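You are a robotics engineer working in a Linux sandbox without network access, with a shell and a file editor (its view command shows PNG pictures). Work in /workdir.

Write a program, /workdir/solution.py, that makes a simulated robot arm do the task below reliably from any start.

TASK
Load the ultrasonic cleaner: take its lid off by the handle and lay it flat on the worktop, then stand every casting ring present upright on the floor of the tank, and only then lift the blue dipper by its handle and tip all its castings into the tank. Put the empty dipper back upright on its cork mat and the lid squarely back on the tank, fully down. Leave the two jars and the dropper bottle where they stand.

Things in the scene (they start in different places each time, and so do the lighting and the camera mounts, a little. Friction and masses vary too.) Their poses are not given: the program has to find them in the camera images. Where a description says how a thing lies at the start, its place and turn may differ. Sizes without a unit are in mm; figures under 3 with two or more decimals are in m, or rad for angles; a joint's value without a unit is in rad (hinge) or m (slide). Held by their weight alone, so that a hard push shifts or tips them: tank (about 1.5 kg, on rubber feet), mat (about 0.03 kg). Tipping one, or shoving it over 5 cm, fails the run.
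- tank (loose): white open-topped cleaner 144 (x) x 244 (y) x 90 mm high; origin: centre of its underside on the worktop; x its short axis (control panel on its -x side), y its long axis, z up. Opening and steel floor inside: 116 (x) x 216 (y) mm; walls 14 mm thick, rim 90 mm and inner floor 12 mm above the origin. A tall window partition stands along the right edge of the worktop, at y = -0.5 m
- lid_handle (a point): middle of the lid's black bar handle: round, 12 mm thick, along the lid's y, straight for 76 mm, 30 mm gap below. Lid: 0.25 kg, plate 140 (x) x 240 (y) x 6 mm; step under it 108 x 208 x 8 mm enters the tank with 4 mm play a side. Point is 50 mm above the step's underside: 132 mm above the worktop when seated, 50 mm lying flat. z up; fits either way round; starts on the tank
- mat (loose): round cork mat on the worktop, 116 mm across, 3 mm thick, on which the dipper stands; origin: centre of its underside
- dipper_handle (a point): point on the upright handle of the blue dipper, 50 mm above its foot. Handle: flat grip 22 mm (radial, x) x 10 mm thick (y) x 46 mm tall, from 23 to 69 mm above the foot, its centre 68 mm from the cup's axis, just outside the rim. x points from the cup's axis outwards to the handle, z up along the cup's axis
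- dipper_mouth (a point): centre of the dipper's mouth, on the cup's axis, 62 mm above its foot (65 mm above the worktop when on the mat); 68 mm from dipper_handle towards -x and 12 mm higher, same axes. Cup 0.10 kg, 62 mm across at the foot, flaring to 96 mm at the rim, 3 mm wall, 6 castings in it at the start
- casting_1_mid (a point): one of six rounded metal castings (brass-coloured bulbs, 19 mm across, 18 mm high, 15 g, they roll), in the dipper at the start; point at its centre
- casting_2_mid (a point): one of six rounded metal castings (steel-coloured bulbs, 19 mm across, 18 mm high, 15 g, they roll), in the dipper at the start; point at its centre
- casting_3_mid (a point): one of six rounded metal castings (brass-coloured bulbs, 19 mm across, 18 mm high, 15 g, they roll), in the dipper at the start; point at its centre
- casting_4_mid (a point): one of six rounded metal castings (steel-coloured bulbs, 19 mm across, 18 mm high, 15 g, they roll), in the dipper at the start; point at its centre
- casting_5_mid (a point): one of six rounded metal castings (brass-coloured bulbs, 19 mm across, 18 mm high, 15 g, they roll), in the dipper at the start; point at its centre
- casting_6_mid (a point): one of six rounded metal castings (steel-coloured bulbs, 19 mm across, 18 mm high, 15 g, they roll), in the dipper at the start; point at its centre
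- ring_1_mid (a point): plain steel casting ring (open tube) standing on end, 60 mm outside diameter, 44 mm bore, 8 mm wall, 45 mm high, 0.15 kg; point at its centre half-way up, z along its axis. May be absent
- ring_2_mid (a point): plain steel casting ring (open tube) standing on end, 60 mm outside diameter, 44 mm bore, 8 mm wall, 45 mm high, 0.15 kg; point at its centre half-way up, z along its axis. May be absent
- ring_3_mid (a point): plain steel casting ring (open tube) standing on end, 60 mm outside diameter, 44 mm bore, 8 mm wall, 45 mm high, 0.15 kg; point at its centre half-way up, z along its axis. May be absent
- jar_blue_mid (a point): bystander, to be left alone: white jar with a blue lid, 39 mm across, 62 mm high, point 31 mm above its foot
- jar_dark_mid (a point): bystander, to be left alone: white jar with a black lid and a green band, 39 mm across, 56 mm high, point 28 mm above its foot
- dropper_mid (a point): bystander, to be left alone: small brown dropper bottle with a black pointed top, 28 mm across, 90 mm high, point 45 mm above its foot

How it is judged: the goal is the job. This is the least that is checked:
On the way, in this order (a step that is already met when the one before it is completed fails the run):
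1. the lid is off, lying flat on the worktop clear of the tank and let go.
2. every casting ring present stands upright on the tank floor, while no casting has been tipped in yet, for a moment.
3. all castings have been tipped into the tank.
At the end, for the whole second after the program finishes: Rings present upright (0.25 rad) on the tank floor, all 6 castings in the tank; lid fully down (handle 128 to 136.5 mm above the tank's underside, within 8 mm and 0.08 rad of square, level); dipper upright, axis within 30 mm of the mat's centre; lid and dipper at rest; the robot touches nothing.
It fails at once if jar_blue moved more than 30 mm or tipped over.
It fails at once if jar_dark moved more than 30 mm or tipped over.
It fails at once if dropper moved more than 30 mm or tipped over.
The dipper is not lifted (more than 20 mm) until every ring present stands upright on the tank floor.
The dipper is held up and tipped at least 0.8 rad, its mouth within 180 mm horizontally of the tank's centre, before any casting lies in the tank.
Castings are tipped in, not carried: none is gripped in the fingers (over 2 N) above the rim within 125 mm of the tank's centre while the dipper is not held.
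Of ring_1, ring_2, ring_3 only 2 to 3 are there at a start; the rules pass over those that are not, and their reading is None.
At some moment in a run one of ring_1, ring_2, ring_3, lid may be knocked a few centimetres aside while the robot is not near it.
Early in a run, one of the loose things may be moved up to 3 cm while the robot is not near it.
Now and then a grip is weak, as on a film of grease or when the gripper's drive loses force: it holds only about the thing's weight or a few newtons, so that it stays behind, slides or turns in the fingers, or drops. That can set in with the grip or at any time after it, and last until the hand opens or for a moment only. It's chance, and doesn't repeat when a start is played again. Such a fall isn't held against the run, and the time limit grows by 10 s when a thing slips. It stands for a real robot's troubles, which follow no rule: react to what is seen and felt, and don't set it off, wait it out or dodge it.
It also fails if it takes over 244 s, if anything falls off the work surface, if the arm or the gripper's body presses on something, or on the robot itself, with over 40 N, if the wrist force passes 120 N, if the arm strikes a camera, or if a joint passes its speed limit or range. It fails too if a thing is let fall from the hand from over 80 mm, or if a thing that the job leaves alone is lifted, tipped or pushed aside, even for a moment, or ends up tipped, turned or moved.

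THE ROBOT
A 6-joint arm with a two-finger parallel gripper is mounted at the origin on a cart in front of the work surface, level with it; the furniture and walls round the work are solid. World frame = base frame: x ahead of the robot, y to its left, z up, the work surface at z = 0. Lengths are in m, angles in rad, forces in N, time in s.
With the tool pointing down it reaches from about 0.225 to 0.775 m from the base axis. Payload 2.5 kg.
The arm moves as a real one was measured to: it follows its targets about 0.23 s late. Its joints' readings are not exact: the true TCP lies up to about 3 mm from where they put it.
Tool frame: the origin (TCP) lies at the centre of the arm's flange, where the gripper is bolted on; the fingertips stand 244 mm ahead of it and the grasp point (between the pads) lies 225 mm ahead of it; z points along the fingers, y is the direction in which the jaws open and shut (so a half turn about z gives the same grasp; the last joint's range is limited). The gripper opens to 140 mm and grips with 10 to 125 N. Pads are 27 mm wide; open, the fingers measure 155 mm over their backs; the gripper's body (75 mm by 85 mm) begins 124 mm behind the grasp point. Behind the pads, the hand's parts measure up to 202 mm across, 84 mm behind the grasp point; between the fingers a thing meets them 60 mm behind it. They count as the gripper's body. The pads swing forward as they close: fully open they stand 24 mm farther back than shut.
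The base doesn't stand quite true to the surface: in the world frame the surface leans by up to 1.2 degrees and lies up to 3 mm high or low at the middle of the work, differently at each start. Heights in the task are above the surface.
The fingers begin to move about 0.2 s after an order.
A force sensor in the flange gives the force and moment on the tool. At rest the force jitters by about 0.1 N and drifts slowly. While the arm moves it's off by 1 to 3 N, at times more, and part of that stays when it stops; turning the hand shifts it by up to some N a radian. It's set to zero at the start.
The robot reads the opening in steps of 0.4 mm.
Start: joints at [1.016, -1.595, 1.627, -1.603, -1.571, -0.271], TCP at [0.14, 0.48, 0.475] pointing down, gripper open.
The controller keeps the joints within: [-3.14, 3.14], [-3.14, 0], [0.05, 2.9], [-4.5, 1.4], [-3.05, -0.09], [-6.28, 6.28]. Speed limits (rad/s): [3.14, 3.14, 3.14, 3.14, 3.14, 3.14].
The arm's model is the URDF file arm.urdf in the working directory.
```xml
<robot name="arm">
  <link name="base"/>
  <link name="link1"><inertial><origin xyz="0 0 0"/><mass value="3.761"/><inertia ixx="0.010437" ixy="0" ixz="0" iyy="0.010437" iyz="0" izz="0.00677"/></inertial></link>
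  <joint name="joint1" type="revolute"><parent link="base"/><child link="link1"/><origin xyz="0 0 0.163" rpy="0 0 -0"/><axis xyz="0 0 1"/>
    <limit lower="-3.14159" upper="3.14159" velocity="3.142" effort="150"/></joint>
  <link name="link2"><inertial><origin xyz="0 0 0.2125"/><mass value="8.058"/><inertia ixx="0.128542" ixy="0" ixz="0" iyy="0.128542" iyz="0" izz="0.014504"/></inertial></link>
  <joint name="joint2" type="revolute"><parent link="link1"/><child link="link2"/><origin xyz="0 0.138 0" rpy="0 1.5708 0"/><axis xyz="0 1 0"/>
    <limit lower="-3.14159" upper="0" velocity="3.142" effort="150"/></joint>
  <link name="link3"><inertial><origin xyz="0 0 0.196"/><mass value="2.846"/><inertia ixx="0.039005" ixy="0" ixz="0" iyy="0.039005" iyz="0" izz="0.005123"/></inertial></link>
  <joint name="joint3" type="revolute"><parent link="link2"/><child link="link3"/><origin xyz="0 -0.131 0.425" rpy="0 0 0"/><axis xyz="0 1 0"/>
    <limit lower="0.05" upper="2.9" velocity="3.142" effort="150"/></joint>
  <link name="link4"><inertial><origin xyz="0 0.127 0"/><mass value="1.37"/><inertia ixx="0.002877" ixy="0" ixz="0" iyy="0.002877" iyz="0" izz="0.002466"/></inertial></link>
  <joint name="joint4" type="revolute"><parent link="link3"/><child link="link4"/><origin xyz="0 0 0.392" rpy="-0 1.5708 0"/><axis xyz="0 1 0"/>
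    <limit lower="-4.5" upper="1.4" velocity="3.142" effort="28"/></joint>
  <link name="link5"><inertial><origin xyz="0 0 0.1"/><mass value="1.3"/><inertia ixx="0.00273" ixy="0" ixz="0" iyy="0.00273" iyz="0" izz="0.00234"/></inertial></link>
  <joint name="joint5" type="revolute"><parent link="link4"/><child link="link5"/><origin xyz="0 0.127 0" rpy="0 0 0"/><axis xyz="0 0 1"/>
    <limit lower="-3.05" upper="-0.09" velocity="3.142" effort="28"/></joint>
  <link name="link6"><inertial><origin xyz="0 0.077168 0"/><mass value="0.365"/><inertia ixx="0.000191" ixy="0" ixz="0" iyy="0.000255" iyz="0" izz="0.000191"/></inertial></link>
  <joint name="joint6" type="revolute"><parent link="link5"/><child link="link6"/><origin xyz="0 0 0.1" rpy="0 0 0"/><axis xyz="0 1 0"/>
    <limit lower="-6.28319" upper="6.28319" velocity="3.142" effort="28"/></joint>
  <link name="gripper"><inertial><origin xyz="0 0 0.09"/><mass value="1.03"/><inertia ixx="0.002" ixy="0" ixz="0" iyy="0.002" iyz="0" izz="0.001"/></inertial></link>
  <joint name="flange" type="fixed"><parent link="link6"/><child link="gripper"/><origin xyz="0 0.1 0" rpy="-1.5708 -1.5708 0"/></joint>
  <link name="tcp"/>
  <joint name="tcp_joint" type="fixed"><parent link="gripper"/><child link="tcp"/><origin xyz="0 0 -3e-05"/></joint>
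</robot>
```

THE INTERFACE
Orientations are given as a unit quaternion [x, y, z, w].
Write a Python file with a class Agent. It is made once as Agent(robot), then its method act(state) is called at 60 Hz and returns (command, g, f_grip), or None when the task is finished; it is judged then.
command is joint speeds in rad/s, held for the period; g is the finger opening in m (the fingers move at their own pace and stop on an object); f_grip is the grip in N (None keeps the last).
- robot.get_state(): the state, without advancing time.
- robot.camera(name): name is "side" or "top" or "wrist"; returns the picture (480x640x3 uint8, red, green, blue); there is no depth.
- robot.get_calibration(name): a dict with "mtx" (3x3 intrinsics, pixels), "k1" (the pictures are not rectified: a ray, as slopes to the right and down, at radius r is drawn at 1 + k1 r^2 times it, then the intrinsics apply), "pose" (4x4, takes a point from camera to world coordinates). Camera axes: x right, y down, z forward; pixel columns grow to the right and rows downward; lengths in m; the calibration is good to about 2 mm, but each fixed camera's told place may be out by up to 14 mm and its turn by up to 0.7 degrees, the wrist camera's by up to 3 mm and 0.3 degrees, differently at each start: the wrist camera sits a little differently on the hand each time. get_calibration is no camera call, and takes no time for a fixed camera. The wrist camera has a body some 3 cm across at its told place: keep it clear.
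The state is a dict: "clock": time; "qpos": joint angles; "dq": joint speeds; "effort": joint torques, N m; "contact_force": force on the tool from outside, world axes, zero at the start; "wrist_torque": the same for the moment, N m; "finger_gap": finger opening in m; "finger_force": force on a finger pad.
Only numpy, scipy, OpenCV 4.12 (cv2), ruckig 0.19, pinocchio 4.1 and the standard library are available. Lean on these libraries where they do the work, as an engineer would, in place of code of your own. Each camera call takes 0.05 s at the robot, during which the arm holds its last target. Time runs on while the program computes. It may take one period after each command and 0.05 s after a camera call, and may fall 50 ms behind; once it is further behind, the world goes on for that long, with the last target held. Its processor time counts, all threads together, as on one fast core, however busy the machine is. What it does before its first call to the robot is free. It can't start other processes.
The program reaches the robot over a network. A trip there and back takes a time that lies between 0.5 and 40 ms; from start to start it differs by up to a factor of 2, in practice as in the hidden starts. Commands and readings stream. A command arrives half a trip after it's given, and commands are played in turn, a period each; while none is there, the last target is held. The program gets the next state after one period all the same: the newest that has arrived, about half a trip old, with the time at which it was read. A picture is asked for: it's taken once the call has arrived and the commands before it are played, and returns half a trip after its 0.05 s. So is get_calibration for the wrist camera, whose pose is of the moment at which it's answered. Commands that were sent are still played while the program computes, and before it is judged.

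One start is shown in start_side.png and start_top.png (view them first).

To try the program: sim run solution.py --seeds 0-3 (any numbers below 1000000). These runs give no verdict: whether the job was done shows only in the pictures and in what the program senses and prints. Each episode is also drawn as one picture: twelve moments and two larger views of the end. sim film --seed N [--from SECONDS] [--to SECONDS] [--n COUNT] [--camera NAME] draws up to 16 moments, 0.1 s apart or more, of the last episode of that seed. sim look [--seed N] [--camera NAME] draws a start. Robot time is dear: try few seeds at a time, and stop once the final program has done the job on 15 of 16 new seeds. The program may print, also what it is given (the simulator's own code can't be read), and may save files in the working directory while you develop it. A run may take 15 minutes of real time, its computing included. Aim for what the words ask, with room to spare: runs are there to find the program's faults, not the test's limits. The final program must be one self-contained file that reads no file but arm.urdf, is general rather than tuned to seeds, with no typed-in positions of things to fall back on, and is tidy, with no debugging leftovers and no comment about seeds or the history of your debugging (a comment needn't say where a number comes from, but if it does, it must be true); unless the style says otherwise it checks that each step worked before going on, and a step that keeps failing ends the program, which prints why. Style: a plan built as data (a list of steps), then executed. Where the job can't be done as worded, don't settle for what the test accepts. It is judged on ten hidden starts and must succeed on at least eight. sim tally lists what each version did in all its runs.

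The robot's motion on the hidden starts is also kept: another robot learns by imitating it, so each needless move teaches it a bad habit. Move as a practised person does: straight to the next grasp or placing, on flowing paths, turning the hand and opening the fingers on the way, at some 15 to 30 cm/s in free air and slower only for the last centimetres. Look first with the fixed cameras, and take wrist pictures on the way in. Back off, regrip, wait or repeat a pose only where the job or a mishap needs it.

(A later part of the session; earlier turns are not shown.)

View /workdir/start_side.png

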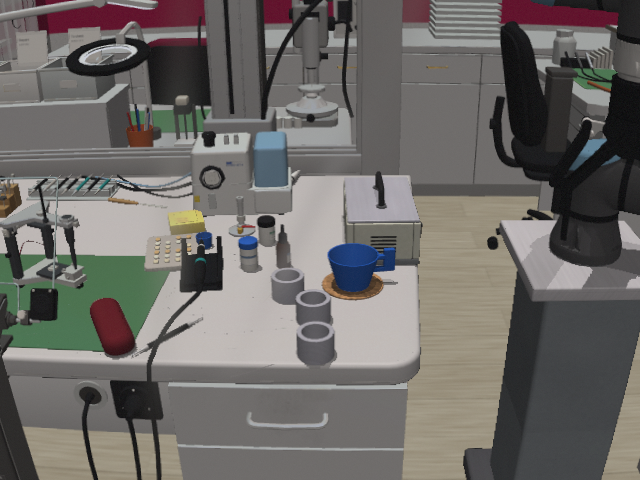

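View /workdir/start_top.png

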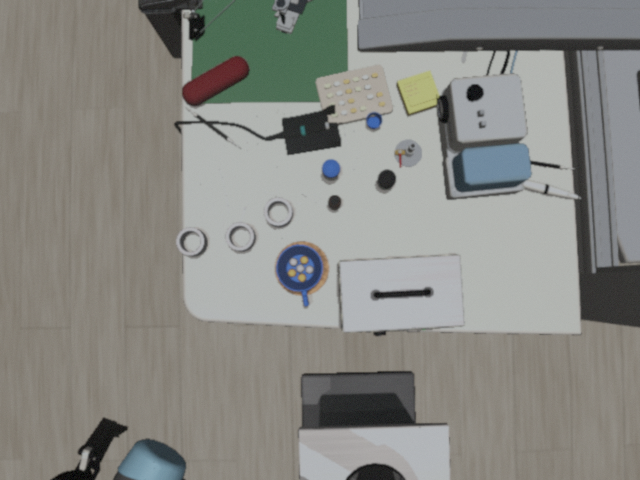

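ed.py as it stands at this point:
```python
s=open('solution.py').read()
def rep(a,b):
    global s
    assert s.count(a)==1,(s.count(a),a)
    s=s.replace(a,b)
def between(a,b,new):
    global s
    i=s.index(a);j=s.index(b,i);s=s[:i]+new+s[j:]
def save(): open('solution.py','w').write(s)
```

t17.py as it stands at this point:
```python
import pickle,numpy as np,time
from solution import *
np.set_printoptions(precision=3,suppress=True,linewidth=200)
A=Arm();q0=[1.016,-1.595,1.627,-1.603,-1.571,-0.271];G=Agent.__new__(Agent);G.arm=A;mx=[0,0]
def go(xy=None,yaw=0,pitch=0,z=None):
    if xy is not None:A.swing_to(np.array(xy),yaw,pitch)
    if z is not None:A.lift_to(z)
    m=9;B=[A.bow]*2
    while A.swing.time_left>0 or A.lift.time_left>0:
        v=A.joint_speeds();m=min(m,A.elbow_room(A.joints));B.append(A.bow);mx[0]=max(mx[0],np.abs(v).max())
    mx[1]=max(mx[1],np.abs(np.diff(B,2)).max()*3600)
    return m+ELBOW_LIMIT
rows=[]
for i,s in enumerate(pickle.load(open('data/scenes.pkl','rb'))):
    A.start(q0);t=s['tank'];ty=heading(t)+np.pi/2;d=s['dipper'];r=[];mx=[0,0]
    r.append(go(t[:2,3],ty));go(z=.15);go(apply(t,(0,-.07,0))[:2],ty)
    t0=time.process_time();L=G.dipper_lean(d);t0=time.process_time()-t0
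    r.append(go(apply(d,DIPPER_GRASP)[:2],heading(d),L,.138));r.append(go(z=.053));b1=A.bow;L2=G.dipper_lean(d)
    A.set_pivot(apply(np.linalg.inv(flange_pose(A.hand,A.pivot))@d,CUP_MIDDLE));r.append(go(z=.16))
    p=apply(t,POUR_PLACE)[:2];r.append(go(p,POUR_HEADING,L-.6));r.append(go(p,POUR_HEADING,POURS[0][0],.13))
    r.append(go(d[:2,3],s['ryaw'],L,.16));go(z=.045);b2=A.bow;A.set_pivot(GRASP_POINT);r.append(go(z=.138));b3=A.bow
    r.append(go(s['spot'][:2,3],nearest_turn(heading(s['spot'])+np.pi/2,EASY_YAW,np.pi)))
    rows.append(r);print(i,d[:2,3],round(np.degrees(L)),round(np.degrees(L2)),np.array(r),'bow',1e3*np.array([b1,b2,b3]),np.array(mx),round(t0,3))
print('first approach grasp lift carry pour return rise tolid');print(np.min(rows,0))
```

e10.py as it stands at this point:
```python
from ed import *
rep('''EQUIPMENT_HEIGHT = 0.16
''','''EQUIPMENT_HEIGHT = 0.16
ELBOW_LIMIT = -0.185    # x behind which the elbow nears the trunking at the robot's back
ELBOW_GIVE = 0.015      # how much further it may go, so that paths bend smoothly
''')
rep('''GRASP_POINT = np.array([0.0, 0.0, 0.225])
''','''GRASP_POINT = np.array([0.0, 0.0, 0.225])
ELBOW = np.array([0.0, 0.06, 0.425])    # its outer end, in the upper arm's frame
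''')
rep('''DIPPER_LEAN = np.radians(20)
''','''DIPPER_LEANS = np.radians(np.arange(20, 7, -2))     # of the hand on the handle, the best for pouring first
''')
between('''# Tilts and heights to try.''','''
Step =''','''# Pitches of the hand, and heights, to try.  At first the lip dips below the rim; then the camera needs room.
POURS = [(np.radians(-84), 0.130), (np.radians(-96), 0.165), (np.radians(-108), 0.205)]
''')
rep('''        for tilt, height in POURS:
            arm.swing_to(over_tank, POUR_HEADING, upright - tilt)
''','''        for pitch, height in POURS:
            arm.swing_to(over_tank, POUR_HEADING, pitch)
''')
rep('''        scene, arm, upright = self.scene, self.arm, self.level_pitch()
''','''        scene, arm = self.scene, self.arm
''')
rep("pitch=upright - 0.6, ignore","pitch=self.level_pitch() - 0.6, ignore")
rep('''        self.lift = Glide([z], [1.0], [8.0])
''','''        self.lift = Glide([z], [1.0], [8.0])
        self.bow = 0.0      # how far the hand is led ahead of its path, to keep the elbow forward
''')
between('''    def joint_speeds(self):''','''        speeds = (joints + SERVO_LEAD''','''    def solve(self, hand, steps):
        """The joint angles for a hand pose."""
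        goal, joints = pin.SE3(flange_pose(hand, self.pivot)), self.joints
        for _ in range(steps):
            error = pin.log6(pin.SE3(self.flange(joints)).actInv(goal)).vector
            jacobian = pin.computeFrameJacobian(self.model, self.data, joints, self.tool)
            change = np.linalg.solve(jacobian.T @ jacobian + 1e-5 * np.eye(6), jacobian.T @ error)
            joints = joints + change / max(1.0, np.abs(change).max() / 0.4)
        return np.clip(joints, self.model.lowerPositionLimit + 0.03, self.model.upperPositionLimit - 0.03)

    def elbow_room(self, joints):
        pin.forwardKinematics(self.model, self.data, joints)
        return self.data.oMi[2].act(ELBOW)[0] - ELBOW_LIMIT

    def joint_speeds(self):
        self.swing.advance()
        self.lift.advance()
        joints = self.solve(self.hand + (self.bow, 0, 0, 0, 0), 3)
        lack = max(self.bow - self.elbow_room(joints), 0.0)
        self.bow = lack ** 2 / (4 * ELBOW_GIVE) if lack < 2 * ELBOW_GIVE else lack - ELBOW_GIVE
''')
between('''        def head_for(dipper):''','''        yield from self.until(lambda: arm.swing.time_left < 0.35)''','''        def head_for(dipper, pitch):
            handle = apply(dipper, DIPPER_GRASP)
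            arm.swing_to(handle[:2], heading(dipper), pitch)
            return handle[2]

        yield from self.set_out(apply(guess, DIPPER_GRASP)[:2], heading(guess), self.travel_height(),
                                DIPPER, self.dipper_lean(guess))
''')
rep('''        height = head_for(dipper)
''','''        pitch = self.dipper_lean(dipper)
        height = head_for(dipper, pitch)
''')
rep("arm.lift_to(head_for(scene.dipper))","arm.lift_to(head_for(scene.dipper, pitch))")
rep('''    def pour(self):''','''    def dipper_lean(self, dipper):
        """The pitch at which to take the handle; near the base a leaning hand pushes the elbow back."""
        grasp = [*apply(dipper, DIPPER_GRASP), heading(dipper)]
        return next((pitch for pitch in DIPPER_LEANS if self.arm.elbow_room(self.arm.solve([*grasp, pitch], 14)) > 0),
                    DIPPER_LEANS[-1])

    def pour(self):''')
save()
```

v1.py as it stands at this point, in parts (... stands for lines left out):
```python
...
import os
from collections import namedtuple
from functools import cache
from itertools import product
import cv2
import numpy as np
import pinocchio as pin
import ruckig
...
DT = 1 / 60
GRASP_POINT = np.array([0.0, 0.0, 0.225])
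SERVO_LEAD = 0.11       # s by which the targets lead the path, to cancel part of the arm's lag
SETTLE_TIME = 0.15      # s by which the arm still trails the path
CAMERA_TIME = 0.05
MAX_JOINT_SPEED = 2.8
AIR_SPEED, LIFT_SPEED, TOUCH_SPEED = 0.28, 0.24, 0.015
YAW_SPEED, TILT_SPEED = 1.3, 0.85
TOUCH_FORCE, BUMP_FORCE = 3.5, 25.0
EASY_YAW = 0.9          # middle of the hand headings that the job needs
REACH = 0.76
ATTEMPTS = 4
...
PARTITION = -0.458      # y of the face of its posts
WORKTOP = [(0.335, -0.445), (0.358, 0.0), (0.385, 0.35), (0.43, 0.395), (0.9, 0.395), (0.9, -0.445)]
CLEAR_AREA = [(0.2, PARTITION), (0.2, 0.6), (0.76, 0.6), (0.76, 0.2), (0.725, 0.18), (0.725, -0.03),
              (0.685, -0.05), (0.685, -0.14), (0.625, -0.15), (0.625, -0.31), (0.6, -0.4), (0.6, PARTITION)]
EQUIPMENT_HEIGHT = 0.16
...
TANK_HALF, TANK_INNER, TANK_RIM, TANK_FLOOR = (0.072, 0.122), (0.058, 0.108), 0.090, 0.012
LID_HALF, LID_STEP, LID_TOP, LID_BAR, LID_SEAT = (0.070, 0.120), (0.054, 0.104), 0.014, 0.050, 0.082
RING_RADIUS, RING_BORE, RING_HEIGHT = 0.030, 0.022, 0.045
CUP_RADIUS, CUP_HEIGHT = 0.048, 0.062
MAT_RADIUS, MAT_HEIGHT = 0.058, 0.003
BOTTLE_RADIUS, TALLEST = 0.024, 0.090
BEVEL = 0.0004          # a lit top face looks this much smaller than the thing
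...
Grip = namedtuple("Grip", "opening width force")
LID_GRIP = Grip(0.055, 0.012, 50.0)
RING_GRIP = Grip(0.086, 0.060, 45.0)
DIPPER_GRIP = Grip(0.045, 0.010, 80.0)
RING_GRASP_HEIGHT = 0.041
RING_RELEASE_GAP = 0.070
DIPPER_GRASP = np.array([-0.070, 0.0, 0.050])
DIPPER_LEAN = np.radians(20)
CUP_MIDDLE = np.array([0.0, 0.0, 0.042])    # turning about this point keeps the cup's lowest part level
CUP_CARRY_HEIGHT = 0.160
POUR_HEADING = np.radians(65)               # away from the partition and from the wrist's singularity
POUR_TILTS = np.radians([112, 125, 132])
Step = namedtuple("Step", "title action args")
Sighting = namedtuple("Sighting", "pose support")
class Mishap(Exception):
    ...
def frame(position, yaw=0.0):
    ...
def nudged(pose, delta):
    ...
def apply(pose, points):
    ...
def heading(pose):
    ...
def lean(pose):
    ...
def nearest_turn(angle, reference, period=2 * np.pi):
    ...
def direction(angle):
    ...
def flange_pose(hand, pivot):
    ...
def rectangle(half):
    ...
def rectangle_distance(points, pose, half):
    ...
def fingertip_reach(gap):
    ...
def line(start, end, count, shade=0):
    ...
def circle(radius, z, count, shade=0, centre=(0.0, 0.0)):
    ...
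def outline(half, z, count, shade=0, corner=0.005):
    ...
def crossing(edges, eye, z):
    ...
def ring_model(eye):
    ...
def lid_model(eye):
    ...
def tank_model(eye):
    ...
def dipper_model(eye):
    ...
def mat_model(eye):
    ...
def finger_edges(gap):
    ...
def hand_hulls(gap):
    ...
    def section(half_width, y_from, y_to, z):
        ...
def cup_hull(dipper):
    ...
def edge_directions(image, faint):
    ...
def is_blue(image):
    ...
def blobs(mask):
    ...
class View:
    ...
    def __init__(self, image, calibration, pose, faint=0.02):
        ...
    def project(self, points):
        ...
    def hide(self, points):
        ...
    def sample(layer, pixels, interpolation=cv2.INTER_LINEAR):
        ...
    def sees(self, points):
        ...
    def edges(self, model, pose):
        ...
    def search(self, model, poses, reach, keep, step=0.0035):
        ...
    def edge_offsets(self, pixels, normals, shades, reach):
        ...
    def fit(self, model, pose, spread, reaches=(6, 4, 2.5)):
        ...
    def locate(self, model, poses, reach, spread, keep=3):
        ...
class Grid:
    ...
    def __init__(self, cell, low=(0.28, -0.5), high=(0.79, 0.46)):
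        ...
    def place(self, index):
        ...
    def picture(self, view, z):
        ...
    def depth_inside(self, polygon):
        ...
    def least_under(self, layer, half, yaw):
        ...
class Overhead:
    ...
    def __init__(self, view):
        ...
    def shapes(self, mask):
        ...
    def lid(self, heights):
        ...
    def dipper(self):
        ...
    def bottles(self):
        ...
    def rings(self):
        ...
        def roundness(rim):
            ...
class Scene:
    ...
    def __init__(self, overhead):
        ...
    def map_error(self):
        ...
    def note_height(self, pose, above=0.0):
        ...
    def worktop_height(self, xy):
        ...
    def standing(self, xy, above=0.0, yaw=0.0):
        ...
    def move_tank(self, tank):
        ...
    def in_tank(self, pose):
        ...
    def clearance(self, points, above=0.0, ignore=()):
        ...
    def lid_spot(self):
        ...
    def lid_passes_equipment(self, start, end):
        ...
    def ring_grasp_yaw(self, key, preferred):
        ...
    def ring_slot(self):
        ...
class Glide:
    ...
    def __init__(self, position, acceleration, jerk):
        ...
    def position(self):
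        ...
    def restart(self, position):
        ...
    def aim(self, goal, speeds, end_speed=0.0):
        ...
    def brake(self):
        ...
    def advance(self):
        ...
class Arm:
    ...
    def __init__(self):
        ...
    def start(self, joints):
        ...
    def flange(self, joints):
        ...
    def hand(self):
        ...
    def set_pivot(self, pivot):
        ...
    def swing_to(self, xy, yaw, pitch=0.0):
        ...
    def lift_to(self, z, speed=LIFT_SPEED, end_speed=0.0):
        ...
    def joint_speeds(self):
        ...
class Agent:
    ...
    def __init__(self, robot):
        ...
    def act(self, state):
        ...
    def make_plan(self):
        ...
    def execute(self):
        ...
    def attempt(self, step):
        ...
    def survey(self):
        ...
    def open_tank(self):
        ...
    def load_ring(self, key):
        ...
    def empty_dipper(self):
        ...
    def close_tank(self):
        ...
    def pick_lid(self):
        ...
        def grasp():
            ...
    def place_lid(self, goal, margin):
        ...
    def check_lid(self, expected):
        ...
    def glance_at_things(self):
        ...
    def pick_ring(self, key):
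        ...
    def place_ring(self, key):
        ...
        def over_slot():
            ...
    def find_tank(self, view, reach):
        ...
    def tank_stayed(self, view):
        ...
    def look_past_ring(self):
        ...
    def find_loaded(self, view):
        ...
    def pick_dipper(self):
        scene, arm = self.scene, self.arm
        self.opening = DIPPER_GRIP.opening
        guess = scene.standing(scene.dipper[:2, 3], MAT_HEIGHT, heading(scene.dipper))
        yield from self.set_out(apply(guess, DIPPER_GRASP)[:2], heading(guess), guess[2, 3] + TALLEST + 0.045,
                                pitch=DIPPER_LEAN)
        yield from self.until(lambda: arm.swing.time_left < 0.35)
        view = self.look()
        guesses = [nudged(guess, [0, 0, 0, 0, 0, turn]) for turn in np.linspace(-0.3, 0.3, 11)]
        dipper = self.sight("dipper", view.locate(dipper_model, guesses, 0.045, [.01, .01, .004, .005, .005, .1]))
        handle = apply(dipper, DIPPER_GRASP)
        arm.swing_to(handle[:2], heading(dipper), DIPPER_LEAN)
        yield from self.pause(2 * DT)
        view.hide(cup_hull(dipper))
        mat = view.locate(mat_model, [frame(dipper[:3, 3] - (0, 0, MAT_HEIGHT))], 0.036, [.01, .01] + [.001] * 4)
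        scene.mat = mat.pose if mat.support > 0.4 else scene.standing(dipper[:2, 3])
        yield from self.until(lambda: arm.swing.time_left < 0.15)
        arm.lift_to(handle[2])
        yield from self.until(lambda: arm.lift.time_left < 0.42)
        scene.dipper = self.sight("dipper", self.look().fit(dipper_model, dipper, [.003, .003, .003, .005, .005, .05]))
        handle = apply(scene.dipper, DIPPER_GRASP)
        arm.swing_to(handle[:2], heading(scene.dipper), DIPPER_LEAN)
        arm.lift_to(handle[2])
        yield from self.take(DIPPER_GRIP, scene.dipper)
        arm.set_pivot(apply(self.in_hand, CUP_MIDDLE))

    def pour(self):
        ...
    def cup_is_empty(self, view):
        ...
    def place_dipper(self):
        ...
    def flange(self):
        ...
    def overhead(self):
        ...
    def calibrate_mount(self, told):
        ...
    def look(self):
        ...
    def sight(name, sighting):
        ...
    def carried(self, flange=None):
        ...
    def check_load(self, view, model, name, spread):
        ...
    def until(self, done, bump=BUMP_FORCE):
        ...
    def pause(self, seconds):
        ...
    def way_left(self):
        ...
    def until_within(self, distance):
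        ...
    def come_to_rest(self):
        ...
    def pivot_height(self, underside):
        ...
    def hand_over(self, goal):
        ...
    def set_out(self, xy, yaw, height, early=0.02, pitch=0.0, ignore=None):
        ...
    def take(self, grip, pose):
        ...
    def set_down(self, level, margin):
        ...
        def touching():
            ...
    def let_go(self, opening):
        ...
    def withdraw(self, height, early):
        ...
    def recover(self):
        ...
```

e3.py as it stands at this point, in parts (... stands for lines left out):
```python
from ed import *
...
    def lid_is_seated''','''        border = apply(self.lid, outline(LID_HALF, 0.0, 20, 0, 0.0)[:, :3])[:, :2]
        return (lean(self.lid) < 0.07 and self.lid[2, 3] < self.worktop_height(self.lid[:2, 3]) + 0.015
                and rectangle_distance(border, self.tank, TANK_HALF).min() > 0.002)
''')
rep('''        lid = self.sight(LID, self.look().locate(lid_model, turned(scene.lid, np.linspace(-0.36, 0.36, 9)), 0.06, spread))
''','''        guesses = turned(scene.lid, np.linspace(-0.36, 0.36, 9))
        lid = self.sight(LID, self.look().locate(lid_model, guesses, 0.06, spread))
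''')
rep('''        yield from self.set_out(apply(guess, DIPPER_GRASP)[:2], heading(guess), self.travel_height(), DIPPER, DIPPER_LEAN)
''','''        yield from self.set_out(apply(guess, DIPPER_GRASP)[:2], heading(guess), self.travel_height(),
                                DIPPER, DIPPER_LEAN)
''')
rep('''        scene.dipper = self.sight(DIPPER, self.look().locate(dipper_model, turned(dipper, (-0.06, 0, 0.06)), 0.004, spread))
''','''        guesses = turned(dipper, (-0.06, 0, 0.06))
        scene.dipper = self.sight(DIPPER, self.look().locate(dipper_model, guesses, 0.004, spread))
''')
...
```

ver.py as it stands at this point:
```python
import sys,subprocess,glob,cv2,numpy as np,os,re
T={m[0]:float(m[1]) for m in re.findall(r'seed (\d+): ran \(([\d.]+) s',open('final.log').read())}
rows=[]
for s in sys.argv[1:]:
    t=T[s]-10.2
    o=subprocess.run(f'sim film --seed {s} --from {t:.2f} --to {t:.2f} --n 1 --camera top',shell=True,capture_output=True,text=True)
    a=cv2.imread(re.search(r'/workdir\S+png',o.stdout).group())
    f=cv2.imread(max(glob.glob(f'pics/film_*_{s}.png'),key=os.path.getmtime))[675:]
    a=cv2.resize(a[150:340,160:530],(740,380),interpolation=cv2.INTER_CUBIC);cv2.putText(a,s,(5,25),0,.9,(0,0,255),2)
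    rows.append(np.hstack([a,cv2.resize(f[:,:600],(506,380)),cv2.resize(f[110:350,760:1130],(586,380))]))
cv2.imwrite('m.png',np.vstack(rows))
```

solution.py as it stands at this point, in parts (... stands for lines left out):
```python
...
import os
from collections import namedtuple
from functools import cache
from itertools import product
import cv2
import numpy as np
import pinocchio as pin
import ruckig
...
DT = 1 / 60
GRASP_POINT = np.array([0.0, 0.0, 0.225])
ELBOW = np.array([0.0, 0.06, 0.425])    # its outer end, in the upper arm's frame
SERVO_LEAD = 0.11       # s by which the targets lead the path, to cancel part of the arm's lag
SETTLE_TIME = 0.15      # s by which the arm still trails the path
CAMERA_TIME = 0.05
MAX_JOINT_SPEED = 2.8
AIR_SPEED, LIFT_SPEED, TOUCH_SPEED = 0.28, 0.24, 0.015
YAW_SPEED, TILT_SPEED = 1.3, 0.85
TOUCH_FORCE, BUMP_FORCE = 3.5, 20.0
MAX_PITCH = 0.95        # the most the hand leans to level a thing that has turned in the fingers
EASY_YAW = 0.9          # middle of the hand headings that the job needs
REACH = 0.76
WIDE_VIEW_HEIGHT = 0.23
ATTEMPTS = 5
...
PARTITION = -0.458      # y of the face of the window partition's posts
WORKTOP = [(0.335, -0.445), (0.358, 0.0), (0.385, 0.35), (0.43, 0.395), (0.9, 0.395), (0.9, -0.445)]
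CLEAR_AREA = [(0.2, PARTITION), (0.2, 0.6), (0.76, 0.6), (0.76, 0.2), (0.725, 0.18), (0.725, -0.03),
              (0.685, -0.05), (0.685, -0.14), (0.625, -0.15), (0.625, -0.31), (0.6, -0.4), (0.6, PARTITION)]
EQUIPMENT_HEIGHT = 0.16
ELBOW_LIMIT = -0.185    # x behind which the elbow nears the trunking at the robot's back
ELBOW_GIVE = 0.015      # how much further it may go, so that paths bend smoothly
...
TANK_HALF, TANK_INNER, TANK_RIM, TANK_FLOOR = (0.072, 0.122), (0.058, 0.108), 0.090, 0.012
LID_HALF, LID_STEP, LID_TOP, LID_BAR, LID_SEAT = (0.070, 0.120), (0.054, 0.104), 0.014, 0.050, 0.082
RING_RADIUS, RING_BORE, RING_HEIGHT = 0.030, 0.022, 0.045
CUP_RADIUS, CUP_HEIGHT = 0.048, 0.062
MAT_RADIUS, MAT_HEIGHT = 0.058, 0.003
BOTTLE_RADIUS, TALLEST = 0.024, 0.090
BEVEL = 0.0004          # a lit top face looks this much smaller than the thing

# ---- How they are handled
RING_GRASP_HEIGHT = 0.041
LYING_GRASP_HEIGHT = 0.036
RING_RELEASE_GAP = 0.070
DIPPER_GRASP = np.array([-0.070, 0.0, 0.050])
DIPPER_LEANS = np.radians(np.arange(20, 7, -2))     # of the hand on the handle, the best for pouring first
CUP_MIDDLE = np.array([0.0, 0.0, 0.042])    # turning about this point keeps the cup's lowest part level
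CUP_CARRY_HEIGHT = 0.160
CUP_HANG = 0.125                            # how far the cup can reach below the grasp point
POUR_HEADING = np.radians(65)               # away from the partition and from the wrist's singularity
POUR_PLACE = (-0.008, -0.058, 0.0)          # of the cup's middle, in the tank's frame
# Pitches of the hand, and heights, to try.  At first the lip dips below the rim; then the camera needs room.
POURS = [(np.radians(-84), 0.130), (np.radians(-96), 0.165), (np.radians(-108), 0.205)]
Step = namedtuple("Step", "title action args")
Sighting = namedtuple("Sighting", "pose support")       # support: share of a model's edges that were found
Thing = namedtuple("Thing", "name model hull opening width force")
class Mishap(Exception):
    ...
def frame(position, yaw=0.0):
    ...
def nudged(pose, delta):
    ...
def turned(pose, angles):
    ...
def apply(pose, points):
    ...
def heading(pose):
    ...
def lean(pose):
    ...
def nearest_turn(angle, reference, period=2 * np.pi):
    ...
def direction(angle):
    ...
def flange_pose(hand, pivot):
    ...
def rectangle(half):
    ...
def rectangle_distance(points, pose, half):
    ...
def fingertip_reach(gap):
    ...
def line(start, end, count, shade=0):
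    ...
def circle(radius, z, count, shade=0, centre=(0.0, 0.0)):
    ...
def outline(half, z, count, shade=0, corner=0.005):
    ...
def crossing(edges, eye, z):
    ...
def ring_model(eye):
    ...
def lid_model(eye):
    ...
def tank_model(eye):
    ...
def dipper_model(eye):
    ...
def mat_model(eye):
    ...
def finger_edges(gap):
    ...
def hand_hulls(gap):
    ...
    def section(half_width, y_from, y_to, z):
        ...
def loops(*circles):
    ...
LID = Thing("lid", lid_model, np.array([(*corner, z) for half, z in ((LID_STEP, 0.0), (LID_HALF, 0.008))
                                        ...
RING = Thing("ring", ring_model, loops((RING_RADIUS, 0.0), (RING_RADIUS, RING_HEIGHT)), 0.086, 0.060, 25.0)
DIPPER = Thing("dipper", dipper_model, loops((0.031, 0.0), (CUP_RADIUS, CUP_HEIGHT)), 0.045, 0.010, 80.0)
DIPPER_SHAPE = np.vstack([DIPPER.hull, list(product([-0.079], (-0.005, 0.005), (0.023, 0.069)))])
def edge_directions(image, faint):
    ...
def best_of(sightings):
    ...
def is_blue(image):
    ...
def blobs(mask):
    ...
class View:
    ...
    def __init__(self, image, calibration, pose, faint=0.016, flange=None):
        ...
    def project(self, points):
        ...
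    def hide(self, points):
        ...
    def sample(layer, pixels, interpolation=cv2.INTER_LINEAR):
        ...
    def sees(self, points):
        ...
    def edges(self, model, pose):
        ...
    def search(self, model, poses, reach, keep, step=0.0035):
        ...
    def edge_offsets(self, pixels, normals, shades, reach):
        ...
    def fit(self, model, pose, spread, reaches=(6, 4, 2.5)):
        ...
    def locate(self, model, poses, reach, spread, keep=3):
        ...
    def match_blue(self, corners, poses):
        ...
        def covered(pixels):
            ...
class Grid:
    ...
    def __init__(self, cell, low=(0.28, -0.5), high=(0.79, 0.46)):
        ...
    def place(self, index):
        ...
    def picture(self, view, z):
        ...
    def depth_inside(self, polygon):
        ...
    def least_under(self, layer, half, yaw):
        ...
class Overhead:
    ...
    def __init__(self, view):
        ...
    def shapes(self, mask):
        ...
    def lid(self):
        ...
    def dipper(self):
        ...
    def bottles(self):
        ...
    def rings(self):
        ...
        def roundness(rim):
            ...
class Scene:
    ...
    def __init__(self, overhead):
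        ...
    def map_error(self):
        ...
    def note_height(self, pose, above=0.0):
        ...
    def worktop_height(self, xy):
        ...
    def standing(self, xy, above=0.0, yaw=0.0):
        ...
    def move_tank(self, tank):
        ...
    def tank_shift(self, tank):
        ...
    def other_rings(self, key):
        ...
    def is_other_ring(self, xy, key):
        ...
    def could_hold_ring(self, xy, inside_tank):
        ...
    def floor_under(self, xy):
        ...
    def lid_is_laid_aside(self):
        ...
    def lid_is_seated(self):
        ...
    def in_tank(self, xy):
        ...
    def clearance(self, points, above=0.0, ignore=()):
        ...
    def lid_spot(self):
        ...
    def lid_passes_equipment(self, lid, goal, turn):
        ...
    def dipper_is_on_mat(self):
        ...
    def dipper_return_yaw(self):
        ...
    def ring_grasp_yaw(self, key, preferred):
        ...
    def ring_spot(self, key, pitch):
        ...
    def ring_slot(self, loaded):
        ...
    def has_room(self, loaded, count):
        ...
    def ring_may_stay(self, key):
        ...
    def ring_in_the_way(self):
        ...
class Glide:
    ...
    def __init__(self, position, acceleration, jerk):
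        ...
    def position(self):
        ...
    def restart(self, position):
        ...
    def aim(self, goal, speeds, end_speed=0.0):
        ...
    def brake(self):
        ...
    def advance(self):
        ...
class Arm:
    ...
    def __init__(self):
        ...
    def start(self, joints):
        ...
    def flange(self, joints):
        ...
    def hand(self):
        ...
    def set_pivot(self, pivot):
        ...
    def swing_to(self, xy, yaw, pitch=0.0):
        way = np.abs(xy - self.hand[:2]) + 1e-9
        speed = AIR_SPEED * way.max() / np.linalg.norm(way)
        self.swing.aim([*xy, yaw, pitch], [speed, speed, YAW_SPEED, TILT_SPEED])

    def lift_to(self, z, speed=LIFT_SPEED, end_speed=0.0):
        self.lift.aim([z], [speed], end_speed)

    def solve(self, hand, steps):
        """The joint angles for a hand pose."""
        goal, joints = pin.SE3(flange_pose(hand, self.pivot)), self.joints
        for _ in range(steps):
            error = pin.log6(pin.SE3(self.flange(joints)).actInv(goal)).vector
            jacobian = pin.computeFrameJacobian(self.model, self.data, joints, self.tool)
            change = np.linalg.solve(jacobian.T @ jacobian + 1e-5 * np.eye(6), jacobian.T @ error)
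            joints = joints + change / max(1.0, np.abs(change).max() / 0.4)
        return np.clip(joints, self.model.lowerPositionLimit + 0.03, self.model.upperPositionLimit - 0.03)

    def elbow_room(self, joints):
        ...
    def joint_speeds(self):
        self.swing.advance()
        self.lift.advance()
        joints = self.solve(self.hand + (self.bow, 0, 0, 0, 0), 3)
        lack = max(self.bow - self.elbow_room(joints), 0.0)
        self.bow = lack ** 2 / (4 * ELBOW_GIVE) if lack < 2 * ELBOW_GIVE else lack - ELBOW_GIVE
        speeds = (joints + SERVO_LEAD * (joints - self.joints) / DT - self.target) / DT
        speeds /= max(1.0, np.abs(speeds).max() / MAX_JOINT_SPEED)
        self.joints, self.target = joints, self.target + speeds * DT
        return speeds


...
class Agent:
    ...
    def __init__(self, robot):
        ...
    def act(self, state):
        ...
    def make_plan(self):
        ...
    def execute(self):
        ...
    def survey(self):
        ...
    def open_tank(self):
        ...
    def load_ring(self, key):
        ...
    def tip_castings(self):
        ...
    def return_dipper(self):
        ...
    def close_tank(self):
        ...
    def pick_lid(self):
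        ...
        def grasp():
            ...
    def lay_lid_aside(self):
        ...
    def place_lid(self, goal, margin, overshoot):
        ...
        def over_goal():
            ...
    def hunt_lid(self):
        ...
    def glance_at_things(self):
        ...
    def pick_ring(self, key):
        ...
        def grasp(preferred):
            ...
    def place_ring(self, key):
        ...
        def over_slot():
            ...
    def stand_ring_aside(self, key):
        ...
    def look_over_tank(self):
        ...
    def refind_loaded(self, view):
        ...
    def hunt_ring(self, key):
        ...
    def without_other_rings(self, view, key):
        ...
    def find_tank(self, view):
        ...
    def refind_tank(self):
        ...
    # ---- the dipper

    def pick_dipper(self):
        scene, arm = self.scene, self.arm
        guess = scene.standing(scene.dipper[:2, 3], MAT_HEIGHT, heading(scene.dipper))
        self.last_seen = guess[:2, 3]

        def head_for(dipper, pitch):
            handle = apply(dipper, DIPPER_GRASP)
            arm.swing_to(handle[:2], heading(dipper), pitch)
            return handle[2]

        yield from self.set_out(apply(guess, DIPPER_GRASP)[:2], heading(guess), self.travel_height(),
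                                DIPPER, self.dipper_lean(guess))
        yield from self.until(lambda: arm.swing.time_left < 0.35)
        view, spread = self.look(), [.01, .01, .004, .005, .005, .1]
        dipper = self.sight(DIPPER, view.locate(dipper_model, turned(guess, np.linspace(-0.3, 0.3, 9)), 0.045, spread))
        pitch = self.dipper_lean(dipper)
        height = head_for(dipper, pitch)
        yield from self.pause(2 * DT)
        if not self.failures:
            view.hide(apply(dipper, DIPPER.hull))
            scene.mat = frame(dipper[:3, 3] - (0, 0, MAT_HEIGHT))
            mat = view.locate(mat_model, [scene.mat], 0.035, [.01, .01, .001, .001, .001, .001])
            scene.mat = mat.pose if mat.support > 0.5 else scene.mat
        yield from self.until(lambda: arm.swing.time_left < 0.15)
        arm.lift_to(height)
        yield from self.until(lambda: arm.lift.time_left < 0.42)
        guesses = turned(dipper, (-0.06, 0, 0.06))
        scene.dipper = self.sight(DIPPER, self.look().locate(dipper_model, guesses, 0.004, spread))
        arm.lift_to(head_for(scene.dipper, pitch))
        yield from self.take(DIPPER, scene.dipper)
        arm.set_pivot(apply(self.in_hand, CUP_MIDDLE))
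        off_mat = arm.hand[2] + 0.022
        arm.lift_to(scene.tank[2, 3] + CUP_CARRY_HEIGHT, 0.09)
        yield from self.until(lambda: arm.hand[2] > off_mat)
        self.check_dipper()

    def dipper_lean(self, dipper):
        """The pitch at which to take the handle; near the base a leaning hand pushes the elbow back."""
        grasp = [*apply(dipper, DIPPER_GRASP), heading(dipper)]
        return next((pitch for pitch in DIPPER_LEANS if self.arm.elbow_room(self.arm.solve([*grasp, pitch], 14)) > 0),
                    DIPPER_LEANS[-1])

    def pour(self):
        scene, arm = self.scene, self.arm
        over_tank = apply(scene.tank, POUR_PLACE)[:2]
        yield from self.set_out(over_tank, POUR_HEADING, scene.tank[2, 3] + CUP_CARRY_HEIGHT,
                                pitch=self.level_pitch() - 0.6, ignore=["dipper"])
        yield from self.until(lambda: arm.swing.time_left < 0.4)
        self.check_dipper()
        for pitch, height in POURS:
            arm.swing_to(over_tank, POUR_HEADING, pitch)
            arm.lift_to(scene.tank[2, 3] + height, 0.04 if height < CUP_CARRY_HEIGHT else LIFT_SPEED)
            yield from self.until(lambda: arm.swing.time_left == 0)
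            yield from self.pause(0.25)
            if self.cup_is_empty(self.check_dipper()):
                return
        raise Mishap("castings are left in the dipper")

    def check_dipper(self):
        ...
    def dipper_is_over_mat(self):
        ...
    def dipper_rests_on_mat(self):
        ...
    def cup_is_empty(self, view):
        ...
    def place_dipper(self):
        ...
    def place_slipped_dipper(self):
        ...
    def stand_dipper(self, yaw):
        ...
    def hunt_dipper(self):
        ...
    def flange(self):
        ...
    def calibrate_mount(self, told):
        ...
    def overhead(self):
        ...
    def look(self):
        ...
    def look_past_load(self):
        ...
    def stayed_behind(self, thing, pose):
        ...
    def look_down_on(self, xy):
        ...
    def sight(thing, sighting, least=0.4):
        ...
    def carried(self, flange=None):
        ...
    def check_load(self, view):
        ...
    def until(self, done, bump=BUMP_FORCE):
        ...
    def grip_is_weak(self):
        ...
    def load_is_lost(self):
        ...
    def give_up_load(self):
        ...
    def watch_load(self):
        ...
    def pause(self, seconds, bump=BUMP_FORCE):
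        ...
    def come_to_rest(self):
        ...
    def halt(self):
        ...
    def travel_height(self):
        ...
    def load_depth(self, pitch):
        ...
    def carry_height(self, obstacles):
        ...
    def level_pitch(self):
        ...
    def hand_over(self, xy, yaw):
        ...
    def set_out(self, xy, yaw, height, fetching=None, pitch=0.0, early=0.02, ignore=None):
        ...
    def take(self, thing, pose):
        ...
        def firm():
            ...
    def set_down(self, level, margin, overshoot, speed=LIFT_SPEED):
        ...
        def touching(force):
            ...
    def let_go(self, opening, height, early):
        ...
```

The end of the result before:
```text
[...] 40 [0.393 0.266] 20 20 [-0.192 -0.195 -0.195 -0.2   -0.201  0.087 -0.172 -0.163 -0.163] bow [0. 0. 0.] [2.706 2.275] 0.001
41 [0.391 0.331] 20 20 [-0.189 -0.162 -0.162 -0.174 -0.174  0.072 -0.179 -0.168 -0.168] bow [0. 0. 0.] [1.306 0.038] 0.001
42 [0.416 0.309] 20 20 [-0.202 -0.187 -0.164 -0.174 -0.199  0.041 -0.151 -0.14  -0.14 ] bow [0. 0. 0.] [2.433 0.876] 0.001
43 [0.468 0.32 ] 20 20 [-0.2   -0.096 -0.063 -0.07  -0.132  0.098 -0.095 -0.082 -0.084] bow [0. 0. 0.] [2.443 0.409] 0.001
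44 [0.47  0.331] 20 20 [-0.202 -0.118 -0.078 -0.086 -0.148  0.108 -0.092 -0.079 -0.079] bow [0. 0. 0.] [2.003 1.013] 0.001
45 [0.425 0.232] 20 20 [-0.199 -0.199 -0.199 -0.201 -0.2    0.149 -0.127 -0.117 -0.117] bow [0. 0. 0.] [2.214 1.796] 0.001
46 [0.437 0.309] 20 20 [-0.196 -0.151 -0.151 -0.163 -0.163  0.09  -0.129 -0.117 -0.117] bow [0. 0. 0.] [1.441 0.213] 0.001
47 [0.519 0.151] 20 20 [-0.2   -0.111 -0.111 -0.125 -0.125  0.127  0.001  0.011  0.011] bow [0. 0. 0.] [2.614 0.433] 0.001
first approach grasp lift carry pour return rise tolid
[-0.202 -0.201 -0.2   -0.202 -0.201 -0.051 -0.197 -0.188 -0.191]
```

```bash
cd /workdir; cat > t18.py <<'E'
exec(open('t17.py').read().split('rows=[]')[0])
S=pickle.load(open('data/scenes.pkl','rb'))
for i in (14,22,25,30,33,36,45):
    s=S[i];A.start(q0);t=s['tank'];ty=heading(t)+np.pi/2;d=s['dipper']
    go(t[:2,3],ty);go(z=.15);L=G.dipper_lean(d);go(apply(d,DIPPER_GRASP)[:2],heading(d),L,.138);o=[]
    for z in (.137,.11,.09,.07,.053):go(z=z);o.append(A.bow*1e3)
    print(i,np.array(o),'room',round(A.elbow_room(A.joints)*1e3,1))
E
python t18.py
```

```text
14 [13.296  3.217  0.018  0.     0.   ] room 28.9
22 [6.638 0.782 0.    0.    0.   ] room 38.0
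25 [4.356 0.119 0.    0.    0.   ] room 44.1
30 [18.133  7.392  1.464  0.     0.   ] room 21.9
33 [6.04  0.558 0.    0.    0.   ] room 39.1
36 [7.349 0.89  0.    0.    0.   ] room 31.4
45 [7.838 0.951 0.    0.    0.   ] room 36.6
```

```bash
cd /workdir; cat > e11.py <<'E'
from ed import *
rep('''DIPPER_LEANS = np.radians(np.arange(20, 7, -2))     # of the hand on the handle, the best for pouring first
''','''DIPPER_LEAN = np.radians(20)
''')
between('''    def dipper_lean(self, dipper):''','''    def pour(self):''','')
rep("def head_for(dipper, pitch):","def head_for(dipper):")
rep("arm.swing_to(handle[:2], heading(dipper), pitch)","arm.swing_to(handle[:2], heading(dipper), DIPPER_LEAN)")
rep("DIPPER, self.dipper_lean(guess))","DIPPER, DIPPER_LEAN)")
rep('''        pitch = self.dipper_lean(dipper)
        height = head_for(dipper, pitch)
''','''        height = head_for(dipper)
''')
rep("head_for(scene.dipper, pitch)","head_for(scene.dipper)")
between('''    def solve(self, hand, steps):''','''        speeds = (joints + SERVO_LEAD''','''    def solve(self, hand):
        """The joint angles for a hand pose close to the last one."""
        goal, joints = pin.SE3(flange_pose(hand, self.pivot)), self.joints
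        for _ in range(3):
            error = pin.log6(pin.SE3(self.flange(joints)).actInv(goal)).vector
            jacobian = pin.computeFrameJacobian(self.model, self.data, joints, self.tool)
            joints = joints + np.linalg.solve(jacobian.T @ jacobian + 1e-5 * np.eye(6), jacobian.T @ error)
        return np.clip(joints, self.model.lowerPositionLimit + 0.03, self.model.upperPositionLimit - 0.03)

    def elbow_room(self, joints):
        pin.forwardKinematics(self.model, self.data, joints)
        return self.data.oMi[2].act(ELBOW)[0] - ELBOW_LIMIT

    def joint_speeds(self):
        self.swing.advance()
        self.lift.advance()
        joints = self.solve(self.hand + (self.bow, 0, 0, 0, 0))
        lack = max(self.bow - self.elbow_room(joints), 0.0)
        self.bow = lack ** 2 / (4 * ELBOW_GIVE) if lack < 2 * ELBOW_GIVE else lack - ELBOW_GIVE
''')
save()
s=open('ver.py').read().replace("for s in sys.argv[1:]:","for s in [s for s in sys.argv[1:] if s in T]:");open('ver.py','w').write(s)
E
python e11.py; diff v4.py solution.py; md5sum solution.py; sim run solution.py --seeds 207-210 | tee -a final.log | grep -v drawn; sim tally | tail -1; python ver.py 207 208 209 210
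```

View /workdir/m.png

```text
25a26
> ELBOW = np.array([0.0, 0.06, 0.425])    # its outer end, in the upper arm's frame
44a46,47
> ELBOW_LIMIT = -0.185    # x behind which the elbow nears the trunking at the robot's back
> ELBOW_GIVE = 0.015      # how much further it may go, so that paths bend smoothly
66,67c69,70
< # Tilts and heights to try.  At first the lip dips below the rim; steeper tilts need room for the camera.
< POURS = [(np.radians(104), 0.130), (np.radians(116), 0.165), (np.radians(128), 0.205)]
---
> # Pitches of the hand, and heights, to try.  At first the lip dips below the rim; then the camera needs room.
> POURS = [(np.radians(-84), 0.130), (np.radians(-96), 0.165), (np.radians(-108), 0.205)]
761a765
>         self.bow = 0.0      # how far the hand is led ahead of its path, to keep the elbow forward
786,789c790,792
<     def joint_speeds(self):
<         self.swing.advance()
<         self.lift.advance()
<         goal, joints = pin.SE3(flange_pose(self.hand, self.pivot)), self.joints
---
>     def solve(self, hand):
>         """The joint angles for a hand pose close to the last one."""
>         goal, joints = pin.SE3(flange_pose(hand, self.pivot)), self.joints
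794c797,808
<         joints = np.clip(joints, self.model.lowerPositionLimit + 0.03, self.model.upperPositionLimit - 0.03)
---
>         return np.clip(joints, self.model.lowerPositionLimit + 0.03, self.model.upperPositionLimit - 0.03)
> 
>     def elbow_room(self, joints):
>         pin.forwardKinematics(self.model, self.data, joints)
>         return self.data.oMi[2].act(ELBOW)[0] - ELBOW_LIMIT
> 
>     def joint_speeds(self):
>         self.swing.advance()
>         self.lift.advance()
>         joints = self.solve(self.hand + (self.bow, 0, 0, 0, 0))
>         lack = max(self.bow - self.elbow_room(joints), 0.0)
>         self.bow = lack ** 2 / (4 * ELBOW_GIVE) if lack < 2 * ELBOW_GIVE else lack - ELBOW_GIVE
1243c1257
<         scene, arm, upright = self.scene, self.arm, self.level_pitch()
---
>         scene, arm = self.scene, self.arm
1246c1260
<                                 pitch=upright - 0.6, ignore=["dipper"])
---
>                                 pitch=self.level_pitch() - 0.6, ignore=["dipper"])
1249,1250c1263,1264
<         for tilt, height in POURS:
<             arm.swing_to(over_tank, POUR_HEADING, upright - tilt)
---
>         for pitch, height in POURS:
>             arm.swing_to(over_tank, POUR_HEADING, pitch)
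da31ea05ea405dc821c92c6c103886f6  solution.py
seed 207: ran (44.66 s, 0.37 s of it while the program computed)
  peaks (forces smoothed over 0.04 s; joint_speed as a share of its limit): {'wrist_N': 16.77, 'joint_speed': 0.86}
  printed:
    Done.
seed 208: ran (49.81 s, 0.47 s of it while the program computed)
  peaks (forces smoothed over 0.04 s; joint_speed as a share of its limit): {'wrist_N': 16.17, 'joint_speed': 0.83}
  printed:
    Done.
seed 209: ran (50.63 s, 0.36 s of it while the program computed)
  peaks (forces smoothed over 0.04 s; joint_speed as a share of its limit): {'wrist_N': 14.77, 'joint_speed': 0.63}
  printed:
    43.1 s, put the lid on the tank: the lid slipped from the fingers
    Done.
seed 210: ran (46.69 s, 0.47 s of it while the program computed)
  peaks (forces smoothed over 0.04 s; joint_speed as a share of its limit): {'wrist_N': 14.68, 'joint_speed': 0.81}
  printed:
    Done.
4 run
version 25, solution.py as it stands: 4 runs, on seeds 207-210; peak wrist force 17 N, highest fall 50 mm, largest shift of a thing to be left alone 0 mm
```

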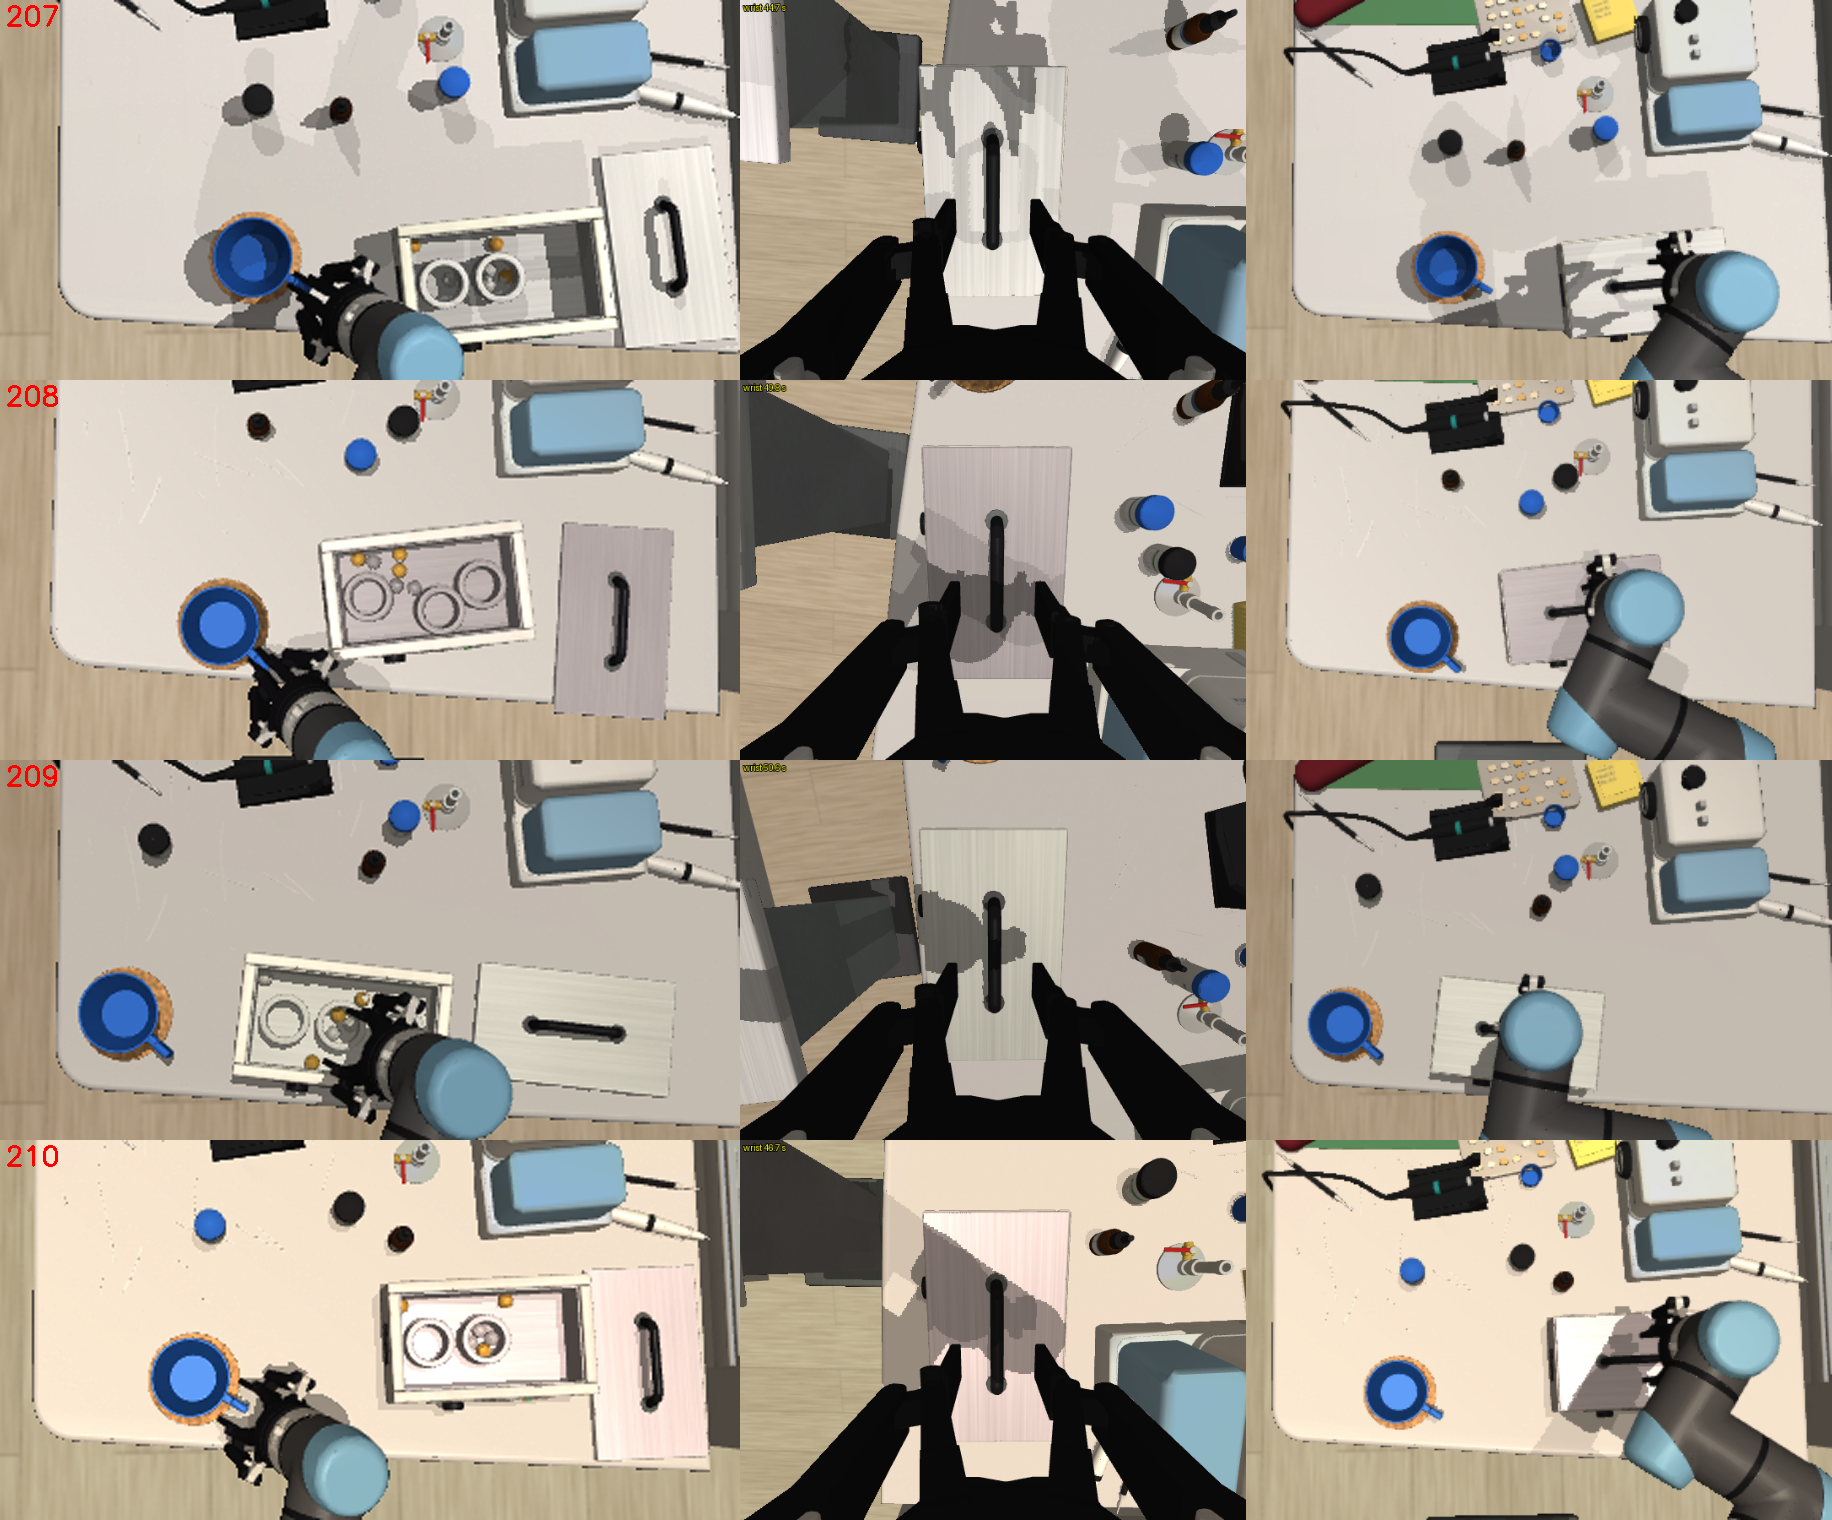

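```bash
cd /workdir; cat > t19.py <<'E'
exec(open('t17.py').read().split('rows=[]')[0])
import solution
solution.MAX_JOINT_SPEED=9
def go(xy=None,yaw=0,pitch=0,z=None):
    if xy is not None:A.swing_to(np.array(xy),yaw,pitch)
    if z is not None:A.lift_to(z)
    V=[np.zeros(6)];W=[np.zeros(6)]
    while A.swing.time_left>0 or A.lift.time_left>0:q=A.joints;V.append(np.abs(A.joint_speeds()));W.append(np.abs(A.joints-q)*60)
    V=np.array(V).max(0);return V.max(),V.argmax()+1,np.max(W)
R=[]
for i,s in enumerate(pickle.load(open('data/scenes.pkl','rb'))):
    A.start(q0);t=s['tank'];ty=heading(t)+np.pi/2;d=s['dipper'];r=[];L=DIPPER_LEAN;ly=nearest_turn(heading(s['spot'])+np.pi/2,EASY_YAW,np.pi)
    r.append(go(t[:2,3],ty));go(z=.15);r.append(go(s['spot'][:2,3],ly));r.append(go(s['rings'][0][:2,3],ty));go(apply(t,(0,-.07,0))[:2],ty)
    r.append(go(apply(d,DIPPER_GRASP)[:2],heading(d),L,.138));go(z=.053)
    A.set_pivot(apply(np.linalg.inv(flange_pose(A.hand,A.pivot))@d,CUP_MIDDLE));go(z=.16)
    p=apply(t,POUR_PLACE)[:2];r.append(go(p,POUR_HEADING,L-.6));r.append(go(p,POUR_HEADING,POURS[0][0],.13))
    r.append(go(d[:2,3],s['ryaw'],L,.16));go(z=.045);A.set_pivot(GRASP_POINT);go(z=.138)
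    r.append(go(s['spot'][:2,3],ly));R.append(r)
R=np.array(R);print('first lidaside toring approach carry pour return tolid');print('cmd max',R[...,0].max(0),'\njoint',R[R[...,0].argmax(0),range(8),1],'\npath max',R[...,2].max(0),'\nmedian path',np.median(R[...,2],0))
E
python t19.py
```

```text
first lidaside toring approach carry pour return tolid
cmd max [1.19  1.862 1.298 2.454 2.963 2.109 1.434 2.173] 
joint [6. 6. 6. 6. 6. 4. 4. 6.] 
path max [1.055 1.654 1.203 2.358 2.622 1.849 1.218 1.888] 
median path [0.885 1.026 0.57  1.967 1.786 1.375 0.969 0.628]
```

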